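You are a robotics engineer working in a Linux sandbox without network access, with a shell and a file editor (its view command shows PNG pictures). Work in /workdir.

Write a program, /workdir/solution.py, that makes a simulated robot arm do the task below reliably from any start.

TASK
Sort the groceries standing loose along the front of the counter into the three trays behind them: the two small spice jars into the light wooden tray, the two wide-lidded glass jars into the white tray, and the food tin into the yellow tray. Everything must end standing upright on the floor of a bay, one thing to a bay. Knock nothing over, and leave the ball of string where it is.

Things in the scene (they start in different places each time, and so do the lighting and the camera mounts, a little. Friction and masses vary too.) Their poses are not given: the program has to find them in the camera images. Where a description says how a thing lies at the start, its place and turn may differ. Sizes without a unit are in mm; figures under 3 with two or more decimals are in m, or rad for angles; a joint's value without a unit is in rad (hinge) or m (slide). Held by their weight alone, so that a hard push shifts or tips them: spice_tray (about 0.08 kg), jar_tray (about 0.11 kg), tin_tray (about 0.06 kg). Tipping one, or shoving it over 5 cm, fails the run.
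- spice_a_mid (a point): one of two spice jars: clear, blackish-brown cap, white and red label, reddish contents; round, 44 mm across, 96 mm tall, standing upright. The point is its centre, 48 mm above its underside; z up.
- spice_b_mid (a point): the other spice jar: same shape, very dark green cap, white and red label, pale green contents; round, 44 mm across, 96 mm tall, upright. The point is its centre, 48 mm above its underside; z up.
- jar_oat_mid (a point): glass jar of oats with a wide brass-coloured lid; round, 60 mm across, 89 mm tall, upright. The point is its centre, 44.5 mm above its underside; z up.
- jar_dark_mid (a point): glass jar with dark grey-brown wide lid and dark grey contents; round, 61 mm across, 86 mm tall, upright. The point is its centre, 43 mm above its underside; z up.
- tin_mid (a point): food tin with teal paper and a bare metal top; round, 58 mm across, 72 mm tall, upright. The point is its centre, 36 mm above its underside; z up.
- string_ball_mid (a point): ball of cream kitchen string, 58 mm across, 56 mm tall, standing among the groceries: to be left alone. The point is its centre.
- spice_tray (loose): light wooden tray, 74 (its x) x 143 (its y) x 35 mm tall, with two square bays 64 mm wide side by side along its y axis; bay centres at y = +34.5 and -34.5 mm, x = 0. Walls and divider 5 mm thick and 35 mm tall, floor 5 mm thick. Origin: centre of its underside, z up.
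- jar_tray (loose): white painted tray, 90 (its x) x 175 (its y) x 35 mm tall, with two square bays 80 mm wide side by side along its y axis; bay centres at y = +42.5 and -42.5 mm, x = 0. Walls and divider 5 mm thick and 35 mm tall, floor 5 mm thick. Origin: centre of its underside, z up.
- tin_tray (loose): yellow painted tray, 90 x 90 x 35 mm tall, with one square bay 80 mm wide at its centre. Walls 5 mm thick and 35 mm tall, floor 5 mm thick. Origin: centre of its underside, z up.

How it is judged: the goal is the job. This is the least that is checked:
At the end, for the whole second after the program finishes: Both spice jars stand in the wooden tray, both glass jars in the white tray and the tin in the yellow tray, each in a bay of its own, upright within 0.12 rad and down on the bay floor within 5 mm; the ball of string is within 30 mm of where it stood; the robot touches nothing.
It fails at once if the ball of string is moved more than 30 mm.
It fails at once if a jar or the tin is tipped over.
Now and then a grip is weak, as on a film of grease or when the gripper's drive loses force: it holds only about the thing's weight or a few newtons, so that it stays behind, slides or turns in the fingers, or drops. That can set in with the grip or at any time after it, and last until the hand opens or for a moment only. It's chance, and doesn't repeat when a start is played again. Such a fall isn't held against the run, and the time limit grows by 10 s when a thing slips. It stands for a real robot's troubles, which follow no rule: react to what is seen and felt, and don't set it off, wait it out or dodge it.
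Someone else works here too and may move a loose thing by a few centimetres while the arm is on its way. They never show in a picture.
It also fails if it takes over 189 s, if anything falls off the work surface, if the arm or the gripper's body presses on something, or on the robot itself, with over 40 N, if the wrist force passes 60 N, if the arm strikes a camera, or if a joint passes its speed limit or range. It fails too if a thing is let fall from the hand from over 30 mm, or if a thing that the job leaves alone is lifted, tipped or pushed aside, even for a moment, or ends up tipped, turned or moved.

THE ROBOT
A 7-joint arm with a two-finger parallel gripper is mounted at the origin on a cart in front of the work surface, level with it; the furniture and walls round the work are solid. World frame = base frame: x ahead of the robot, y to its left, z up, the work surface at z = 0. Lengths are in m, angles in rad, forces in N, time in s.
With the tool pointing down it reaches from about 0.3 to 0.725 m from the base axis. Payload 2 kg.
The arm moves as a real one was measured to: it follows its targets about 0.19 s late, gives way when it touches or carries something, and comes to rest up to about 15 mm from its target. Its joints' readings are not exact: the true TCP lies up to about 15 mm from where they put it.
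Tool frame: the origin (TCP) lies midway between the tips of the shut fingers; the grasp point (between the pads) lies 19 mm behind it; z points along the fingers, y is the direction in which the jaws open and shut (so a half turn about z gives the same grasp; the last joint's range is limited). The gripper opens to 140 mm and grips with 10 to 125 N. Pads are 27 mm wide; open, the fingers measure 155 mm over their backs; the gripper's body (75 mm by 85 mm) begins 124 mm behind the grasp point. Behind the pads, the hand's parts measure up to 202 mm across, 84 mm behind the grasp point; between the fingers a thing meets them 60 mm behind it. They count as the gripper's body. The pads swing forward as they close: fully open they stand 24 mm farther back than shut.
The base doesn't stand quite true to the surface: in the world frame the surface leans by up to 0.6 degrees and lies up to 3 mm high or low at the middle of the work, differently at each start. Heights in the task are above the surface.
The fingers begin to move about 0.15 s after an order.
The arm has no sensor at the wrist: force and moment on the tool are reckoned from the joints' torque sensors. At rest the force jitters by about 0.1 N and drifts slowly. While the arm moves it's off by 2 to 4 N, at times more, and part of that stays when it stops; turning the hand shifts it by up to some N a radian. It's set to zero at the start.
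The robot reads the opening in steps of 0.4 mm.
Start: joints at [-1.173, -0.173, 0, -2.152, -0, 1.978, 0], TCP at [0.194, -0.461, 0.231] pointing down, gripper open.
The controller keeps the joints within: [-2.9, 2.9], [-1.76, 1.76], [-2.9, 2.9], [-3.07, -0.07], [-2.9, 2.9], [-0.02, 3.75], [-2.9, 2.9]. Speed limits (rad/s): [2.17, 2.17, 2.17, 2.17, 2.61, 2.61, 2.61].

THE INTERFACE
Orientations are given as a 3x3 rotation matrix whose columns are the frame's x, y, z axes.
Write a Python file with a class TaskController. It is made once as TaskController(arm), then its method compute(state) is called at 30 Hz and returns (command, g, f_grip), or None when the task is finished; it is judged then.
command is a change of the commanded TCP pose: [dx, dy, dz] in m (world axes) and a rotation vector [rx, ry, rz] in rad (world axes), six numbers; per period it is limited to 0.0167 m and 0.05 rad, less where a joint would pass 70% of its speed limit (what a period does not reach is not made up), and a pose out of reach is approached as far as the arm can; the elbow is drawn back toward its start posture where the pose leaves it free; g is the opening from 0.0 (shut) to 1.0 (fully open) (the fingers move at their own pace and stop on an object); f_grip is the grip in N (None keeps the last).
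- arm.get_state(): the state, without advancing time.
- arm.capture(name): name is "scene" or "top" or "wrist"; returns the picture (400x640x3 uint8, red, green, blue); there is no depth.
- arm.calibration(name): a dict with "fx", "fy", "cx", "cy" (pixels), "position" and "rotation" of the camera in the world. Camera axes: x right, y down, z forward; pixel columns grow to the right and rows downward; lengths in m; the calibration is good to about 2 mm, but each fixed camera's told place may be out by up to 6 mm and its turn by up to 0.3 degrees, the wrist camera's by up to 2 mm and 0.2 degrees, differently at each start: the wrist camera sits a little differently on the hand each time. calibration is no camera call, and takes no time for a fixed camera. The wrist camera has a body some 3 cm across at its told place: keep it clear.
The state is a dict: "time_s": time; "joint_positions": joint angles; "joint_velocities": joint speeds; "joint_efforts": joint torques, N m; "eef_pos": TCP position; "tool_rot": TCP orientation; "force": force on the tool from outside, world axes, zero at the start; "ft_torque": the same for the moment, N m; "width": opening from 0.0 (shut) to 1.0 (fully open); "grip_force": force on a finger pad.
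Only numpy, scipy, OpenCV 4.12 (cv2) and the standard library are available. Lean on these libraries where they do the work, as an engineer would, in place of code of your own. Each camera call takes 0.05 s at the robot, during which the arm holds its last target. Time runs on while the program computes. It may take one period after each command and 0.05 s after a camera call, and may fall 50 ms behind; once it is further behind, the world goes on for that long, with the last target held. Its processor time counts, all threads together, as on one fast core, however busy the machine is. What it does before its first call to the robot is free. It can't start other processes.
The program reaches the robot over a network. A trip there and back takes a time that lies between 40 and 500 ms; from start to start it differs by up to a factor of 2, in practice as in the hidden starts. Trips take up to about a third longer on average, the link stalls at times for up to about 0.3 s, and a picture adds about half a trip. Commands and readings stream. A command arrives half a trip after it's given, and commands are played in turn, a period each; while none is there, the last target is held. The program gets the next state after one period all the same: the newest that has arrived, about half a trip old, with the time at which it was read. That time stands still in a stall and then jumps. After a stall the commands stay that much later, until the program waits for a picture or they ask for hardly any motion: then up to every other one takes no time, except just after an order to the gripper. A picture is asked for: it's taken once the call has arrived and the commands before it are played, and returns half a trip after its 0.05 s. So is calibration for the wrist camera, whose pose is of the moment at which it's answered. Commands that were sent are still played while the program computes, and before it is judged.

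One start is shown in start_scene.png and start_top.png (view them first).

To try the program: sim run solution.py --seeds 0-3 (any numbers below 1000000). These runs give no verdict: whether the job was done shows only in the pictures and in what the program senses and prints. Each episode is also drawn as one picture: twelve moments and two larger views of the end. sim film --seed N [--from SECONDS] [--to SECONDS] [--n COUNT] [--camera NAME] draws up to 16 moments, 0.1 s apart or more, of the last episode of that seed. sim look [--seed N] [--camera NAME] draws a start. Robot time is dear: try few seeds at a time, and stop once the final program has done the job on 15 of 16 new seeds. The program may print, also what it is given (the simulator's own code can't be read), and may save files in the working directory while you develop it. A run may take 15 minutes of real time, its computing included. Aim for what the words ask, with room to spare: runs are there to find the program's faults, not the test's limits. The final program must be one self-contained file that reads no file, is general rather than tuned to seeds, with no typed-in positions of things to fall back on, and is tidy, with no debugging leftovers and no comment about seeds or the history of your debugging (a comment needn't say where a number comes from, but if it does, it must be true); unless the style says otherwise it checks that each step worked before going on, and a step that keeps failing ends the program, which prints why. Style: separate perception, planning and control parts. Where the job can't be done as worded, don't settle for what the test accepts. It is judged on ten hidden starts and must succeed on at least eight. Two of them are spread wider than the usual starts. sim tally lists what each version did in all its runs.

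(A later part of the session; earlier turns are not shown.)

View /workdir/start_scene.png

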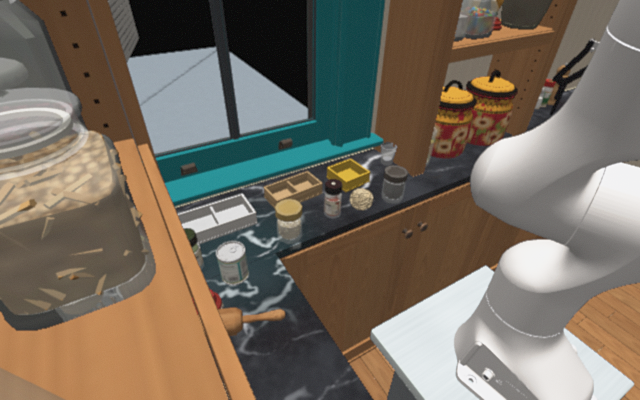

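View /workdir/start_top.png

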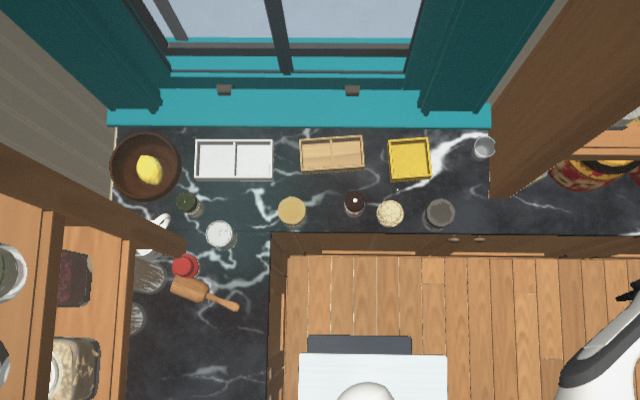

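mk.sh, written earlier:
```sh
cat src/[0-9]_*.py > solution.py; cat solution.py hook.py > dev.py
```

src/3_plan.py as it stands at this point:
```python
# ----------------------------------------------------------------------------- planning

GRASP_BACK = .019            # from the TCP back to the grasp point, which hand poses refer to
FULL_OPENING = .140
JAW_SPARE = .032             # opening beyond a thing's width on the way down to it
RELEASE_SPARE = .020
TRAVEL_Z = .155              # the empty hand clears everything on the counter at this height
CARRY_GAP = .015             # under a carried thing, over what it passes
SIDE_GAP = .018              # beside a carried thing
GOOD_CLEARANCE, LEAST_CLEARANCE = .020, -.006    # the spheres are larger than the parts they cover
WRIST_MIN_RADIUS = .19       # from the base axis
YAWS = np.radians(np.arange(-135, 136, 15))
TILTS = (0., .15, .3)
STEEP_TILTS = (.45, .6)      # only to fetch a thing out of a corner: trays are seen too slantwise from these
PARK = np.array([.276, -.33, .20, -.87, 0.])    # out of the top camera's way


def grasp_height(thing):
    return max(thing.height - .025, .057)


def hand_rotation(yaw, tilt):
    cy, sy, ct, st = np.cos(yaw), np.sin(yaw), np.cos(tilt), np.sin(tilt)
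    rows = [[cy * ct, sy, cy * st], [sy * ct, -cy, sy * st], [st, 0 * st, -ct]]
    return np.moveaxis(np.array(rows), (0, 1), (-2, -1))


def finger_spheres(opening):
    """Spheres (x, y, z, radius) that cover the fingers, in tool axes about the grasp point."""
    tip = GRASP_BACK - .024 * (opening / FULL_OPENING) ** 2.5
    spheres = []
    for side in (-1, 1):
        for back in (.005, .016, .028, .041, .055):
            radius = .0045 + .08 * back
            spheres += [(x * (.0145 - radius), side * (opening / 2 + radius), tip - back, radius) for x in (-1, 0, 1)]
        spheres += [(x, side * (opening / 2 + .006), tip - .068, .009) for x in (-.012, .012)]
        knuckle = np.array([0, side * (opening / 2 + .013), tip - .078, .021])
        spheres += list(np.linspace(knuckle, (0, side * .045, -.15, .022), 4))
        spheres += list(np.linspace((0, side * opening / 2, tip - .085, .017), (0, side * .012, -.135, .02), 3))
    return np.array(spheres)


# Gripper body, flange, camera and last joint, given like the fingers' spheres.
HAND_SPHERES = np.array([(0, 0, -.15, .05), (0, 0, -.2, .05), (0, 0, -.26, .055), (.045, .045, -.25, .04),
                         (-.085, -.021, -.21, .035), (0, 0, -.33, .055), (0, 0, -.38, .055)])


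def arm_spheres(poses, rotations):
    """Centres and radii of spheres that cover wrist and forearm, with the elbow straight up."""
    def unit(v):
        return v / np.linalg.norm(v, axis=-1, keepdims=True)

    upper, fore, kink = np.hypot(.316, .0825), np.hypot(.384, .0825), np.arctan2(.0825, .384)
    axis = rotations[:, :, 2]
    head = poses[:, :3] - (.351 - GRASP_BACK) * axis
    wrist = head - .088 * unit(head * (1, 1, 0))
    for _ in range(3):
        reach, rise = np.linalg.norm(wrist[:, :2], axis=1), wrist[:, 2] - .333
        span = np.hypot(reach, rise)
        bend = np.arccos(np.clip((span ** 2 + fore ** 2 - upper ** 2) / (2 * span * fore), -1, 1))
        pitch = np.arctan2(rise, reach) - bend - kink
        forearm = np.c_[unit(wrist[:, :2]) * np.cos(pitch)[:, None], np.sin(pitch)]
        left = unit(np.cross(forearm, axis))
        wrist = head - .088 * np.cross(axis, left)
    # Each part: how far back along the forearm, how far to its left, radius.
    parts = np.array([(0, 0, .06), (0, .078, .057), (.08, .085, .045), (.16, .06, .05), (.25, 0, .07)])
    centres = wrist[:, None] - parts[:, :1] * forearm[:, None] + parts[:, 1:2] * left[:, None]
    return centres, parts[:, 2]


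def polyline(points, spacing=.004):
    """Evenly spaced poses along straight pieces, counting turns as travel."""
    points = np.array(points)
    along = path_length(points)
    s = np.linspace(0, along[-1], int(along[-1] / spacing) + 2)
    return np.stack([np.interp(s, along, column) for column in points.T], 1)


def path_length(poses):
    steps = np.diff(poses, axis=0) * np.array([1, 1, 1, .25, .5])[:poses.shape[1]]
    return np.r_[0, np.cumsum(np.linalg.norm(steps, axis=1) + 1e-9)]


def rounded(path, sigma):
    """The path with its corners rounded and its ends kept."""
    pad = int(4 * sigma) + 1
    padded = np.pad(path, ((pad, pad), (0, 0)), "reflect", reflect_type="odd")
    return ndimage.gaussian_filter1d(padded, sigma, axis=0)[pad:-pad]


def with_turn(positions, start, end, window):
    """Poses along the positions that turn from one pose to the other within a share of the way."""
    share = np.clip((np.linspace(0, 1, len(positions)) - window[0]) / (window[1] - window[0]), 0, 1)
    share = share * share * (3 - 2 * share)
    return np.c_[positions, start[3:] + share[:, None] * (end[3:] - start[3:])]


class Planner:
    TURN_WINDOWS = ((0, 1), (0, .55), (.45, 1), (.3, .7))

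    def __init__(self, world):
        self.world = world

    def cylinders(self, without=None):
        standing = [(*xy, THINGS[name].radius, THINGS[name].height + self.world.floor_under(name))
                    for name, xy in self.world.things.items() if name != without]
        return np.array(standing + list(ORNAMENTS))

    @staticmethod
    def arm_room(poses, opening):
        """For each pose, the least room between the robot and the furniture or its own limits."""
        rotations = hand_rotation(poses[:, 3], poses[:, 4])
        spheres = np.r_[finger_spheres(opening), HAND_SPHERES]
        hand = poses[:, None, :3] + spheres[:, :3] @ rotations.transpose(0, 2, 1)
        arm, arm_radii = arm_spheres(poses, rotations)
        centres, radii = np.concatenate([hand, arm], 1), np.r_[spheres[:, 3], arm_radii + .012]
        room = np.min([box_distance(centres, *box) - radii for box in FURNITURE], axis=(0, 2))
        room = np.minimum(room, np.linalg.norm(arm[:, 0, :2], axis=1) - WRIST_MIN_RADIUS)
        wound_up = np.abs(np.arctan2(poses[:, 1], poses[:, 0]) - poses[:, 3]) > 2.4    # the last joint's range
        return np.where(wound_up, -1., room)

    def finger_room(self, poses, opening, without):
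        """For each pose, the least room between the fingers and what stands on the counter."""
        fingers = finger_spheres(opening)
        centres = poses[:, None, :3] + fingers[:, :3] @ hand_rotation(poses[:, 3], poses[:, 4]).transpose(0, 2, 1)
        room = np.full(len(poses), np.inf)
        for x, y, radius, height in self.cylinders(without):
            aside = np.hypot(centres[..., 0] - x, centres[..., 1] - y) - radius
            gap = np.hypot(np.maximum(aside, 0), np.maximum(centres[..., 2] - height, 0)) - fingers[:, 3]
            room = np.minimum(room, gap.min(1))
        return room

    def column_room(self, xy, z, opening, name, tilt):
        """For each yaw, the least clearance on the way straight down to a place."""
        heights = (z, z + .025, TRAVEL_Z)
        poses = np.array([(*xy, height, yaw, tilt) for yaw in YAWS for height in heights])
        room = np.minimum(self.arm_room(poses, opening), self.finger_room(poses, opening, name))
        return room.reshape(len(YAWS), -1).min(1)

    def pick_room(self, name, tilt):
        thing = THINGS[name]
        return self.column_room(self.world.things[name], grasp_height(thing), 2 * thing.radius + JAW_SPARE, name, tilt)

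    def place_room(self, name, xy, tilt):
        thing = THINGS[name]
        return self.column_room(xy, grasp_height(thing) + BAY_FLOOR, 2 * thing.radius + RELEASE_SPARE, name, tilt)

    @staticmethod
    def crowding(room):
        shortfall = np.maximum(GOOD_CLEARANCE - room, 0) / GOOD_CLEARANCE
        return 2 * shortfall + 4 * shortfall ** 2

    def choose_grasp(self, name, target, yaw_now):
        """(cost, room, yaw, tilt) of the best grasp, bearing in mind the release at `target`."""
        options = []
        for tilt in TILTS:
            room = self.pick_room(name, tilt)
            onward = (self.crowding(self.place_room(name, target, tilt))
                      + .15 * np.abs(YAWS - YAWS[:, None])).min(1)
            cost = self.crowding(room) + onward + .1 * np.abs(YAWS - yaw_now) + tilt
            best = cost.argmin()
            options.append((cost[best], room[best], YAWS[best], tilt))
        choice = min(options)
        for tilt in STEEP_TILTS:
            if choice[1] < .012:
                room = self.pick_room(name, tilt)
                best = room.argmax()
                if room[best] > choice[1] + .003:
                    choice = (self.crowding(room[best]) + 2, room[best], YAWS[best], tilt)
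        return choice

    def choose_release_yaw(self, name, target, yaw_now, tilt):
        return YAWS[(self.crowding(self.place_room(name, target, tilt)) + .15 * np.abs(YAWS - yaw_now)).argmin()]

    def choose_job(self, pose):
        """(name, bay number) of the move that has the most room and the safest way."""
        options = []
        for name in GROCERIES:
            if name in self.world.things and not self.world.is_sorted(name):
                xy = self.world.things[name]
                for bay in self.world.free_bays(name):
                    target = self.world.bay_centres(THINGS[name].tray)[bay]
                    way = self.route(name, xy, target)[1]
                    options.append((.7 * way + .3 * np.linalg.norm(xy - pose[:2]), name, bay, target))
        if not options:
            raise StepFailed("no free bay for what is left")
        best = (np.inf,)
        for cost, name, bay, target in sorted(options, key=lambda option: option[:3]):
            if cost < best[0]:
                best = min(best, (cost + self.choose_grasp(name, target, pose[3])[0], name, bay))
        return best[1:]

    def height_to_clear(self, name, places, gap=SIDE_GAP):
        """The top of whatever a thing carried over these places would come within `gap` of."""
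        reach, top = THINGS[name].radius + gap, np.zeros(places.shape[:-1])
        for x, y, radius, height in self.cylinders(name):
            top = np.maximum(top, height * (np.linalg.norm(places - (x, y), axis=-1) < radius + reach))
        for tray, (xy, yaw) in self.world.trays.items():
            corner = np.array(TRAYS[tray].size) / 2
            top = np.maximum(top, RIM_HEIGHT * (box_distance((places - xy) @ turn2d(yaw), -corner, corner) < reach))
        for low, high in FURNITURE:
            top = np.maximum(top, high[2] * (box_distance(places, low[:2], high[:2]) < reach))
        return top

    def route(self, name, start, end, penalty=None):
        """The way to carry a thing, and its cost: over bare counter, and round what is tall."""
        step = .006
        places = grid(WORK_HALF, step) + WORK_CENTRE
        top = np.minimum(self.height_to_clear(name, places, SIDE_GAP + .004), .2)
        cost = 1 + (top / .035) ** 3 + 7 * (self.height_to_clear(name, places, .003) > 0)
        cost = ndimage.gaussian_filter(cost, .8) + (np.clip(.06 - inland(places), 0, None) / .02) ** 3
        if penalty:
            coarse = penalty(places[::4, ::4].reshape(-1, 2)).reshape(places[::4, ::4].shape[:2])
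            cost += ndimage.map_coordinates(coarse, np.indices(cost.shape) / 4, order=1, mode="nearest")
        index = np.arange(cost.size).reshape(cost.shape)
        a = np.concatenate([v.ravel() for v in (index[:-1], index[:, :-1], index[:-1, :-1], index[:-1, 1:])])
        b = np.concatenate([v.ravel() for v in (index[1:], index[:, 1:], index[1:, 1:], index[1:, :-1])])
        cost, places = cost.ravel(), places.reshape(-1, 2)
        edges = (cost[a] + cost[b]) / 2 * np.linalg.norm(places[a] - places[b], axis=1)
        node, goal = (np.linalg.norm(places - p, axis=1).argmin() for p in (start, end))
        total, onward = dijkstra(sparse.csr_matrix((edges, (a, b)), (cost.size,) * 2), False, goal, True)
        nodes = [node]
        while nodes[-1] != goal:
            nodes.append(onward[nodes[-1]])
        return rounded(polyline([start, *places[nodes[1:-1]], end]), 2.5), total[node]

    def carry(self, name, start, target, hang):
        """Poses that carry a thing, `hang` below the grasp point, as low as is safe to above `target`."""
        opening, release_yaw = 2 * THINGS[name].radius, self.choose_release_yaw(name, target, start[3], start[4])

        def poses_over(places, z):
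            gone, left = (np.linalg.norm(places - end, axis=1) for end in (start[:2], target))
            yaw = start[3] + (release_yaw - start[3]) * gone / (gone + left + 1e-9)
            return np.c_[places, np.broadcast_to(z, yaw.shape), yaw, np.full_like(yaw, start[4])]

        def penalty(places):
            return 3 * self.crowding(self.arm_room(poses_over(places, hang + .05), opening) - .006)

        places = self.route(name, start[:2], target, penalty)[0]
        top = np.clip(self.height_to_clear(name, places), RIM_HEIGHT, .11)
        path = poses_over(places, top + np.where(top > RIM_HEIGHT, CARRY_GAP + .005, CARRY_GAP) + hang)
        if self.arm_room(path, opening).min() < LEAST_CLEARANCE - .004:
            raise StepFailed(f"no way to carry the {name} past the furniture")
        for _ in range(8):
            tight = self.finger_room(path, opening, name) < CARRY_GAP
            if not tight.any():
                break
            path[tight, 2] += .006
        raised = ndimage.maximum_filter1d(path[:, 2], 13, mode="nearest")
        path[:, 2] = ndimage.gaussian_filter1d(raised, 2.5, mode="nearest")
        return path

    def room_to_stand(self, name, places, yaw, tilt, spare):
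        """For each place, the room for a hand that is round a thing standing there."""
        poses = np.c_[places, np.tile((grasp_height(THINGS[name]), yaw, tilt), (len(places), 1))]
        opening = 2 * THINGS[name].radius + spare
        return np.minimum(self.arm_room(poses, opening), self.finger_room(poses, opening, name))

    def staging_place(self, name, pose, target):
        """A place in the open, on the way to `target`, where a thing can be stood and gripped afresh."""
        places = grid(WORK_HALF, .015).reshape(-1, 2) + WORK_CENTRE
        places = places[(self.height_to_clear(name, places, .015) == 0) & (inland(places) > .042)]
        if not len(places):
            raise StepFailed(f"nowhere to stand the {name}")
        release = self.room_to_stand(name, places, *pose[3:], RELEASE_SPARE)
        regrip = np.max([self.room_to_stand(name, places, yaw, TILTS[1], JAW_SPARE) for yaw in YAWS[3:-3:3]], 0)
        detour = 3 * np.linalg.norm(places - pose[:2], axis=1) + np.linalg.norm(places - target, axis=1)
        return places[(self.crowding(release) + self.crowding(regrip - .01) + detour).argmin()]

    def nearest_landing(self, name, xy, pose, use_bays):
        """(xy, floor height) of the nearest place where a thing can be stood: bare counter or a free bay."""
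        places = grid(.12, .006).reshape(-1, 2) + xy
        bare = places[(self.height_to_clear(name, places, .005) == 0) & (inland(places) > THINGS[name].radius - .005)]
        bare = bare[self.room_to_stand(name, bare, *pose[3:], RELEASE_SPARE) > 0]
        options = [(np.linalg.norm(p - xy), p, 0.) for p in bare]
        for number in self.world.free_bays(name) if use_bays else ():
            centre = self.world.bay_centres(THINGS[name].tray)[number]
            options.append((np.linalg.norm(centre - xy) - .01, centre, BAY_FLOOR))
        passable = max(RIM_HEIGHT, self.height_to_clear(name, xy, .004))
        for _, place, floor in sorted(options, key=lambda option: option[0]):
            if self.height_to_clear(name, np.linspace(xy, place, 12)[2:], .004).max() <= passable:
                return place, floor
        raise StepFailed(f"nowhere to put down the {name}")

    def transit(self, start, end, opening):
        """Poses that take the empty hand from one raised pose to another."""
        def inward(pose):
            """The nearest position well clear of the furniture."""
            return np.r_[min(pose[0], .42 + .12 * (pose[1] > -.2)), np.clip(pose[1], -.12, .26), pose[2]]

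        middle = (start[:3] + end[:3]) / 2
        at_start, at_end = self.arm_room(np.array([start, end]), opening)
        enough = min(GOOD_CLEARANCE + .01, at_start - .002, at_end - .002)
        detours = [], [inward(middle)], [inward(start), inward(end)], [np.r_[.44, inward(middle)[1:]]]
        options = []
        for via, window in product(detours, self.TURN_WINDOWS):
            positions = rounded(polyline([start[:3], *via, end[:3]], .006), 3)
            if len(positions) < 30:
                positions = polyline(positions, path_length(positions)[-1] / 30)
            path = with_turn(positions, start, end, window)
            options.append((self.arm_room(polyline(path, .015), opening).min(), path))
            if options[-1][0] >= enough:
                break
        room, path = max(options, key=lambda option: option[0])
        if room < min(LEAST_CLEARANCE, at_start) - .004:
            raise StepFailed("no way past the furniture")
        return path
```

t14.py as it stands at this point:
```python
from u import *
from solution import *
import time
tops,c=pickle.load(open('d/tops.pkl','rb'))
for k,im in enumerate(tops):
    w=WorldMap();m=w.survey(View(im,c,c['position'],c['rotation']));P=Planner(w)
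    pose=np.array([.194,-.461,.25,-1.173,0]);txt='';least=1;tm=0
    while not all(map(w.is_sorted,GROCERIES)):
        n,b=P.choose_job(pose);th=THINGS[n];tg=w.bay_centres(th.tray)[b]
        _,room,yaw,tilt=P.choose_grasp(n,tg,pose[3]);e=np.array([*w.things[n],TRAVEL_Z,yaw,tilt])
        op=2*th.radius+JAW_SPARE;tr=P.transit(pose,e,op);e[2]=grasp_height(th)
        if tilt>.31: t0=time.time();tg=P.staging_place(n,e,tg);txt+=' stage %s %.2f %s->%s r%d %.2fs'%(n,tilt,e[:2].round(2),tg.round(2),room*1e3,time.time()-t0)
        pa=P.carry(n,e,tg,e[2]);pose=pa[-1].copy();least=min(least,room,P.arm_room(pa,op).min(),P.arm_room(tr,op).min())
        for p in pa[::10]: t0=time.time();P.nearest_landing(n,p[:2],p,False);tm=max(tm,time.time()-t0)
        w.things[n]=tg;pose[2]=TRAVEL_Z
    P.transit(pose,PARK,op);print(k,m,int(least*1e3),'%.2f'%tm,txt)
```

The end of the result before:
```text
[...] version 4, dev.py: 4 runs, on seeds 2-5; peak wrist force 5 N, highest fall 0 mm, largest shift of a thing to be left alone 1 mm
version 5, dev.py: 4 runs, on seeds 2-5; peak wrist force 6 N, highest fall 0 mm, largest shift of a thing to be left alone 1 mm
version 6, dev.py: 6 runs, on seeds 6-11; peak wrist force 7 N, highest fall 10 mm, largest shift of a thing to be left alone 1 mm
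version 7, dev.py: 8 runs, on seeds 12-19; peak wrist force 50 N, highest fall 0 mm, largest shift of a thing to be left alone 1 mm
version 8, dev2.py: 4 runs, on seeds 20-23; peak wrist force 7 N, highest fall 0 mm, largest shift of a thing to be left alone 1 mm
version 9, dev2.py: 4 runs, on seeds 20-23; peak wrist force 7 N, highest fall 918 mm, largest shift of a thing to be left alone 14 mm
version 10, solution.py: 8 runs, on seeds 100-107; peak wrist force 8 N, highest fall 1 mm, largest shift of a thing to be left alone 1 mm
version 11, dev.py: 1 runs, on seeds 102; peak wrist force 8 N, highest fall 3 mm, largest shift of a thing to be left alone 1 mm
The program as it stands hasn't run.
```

```bash
cd /workdir && python3 - <<'E'
s=open('src/3_plan.py').read()
a=s.index('        places = grid(.12, .006).reshape(-1, 2) + xy\n')
b=s.index('    def transit(')
s=s[:a]+'''        places = np.concatenate([grid(half, step).reshape(-1, 2) for half, step in ((.07, .006), (.4, .016))]) + xy
        places = places[inland(places) > THINGS[name].radius - .005]
        places = places[self.height_to_clear(name, places, .005) == 0]
        cramp = np.maximum(.002 - self.room_to_stand(name, places, *pose[3:], RELEASE_SPARE), 0)
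        floors, surcharge = np.zeros(len(places)), 30 * cramp
        for number in self.world.free_bays(name) if use_bays else ():
            places = np.r_[places, [self.world.bay_centres(THINGS[name].tray)[number]]]
            floors, surcharge = np.r_[floors, BAY_FLOOR], np.r_[surcharge, -.01]
        passable = max(RIM_HEIGHT, self.height_to_clear(name, xy, .004))
        barrier = self.height_to_clear(name, np.linspace(xy, places, 16)[2:], .004).max(0)
        best = (np.linalg.norm(places - xy, axis=1) + surcharge + 6 * np.maximum(barrier - passable, 0)).argmin()
        return places[best], floors[best]

'''+s[b:]
open('src/3_plan.py','w').write(s)
t=open('t14.py').read()
t=t.replace("t0=time.time();P.nearest_landing(n,p[:2],p,False);tm=max(tm,time.time()-t0)","t0=time.time();q,_=P.nearest_landing(n,p[:2],p,False);tm=max(tm,time.time()-t0);dd=max(dd,np.linalg.norm(q-p[:2]));bb=max(bb,P.height_to_clear(n,np.linspace(p[:2],q,30)[3:],.002).max());rr=min(rr,P.room_to_stand(n,q[None],*p[3:],RELEASE_SPARE)[0])")
t=t.replace("least=1;tm=0","least=1;tm=0;dd=bb=0;rr=1").replace("'%.2f'%tm,txt","'%.2fs far %.2f barrier %.3f room %.3f'%(tm,dd,bb,rr),txt")
open('t14.py','w').write(t)
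E
sh mk.sh; OMP_NUM_THREADS=1 python3 t14.py
```

```text
0 [] 19 0.05s far 0.09 barrier 0.056 room 0.003 
1 [] 20 0.05s far 0.08 barrier 0.035 room 0.013 
2 [] 21 0.05s far 0.08 barrier 0.035 room 0.003 
3 [] 19 0.05s far 0.10 barrier 0.072 room 0.001 
4 [] 6 0.04s far 0.16 barrier 0.056 room 0.002 
5 [] 20 0.04s far 0.07 barrier 0.056 room 0.003  stage red spice 0.45 [0.47 0.38]->[0.46 0.33] r20 0.05s
6 [] 12 0.05s far 0.09 barrier 0.035 room 0.004 
7 [] 12 0.04s far 0.08 barrier 0.035 room 0.002  stage dark jar 0.45 [0.46 0.39]->[0.46 0.33] r12 0.04s
8 [] 23 0.05s far 0.08 barrier 0.035 room 0.002 
9 [] 10 0.04s far 0.08 barrier 0.056 room 0.002  stage tin 0.45 [0.46 0.39]->[0.46 0.33] r17 0.04s
10 [] 18 0.05s far 0.08 barrier 0.056 room 0.002 
11 [] 7 0.05s far 0.08 barrier 0.056 room 0.003 
12 [] 13 0.04s far 0.07 barrier 0.035 room 0.005 
13 [] 14 0.05s far 0.09 barrier 0.072 room 0.002 
14 [] 20 0.04s far 0.10 barrier 0.035 room 0.005 
15 [] 13 0.05s far 0.10 barrier 0.035 room 0.002 
16 [] 13 0.04s far 0.07 barrier 0.056 room 0.005  stage dark jar 0.45 [0.46 0.39]->[0.46 0.2 ] r13 0.04s
17 [] 20 0.05s far 0.09 barrier 0.056 room 0.002  stage green spice 0.45 [0.47 0.39]->[0.46 0.33] r20 0.04s
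18 [] 14 0.04s far 0.08 barrier 0.056 room 0.003 
19 [] 20 0.04s far 0.09 barrier 0.035 room 0.006 
20 [] 18 0.05s far 0.07 barrier 0.035 room 0.008 
21 [] 9 0.05s far 0.09 barrier 0.035 room 0.004  stage green spice 0.60 [0.47 0.4 ]->[0.46 0.33] r12 0.05s
22 [] 22 0.04s far 0.08 barrier 0.056 room 0.002 
23 [] 12 0.05s far 0.08 barrier 0.035 room 0.003  stage oat jar 0.45 [0.47 0.39]->[0.44 0.33] r12 0.04s
24 [] 11 0.05s far 0.07 barrier 0.072 room 0.003  stage oat jar 0.45 [0.46 0.39]->[0.45 0.31] r11 0.04s
25 [] 21 0.05s far 0.08 barrier 0.056 room 0.002 
26 [] 21 0.04s far 0.07 barrier 0.056 room 0.002 
27 [] 15 0.05s far 0.10 barrier 0.035 room 0.005 
28 [] 14 0.05s far 0.13 barrier 0.056 room 0.003 
29 [] 20 0.05s far 0.07 barrier 0.035 room 0.003 
30 [] 13 0.04s far 0.15 barrier 0.056 room 0.002  stage green spice 0.45 [0.45 0.38]->[0.36 0.29] r28 0.04s
31 [] 20 0.05s far 0.09 barrier 0.056 room 0.002 
32 [] 18 0.05s far 0.09 barrier 0.056 room 0.003 
33 [] 19 0.05s far 0.08 barrier 0.035 room 0.002 
34 [] 13 0.04s far 0.08 barrier 0.035 room 0.003 
35 [] 15 0.05s far 0.08 barrier 0.056 room 0.002  stage oat jar 0.45 [0.46 0.39]->[0.46 0.33] r15 0.04s
```

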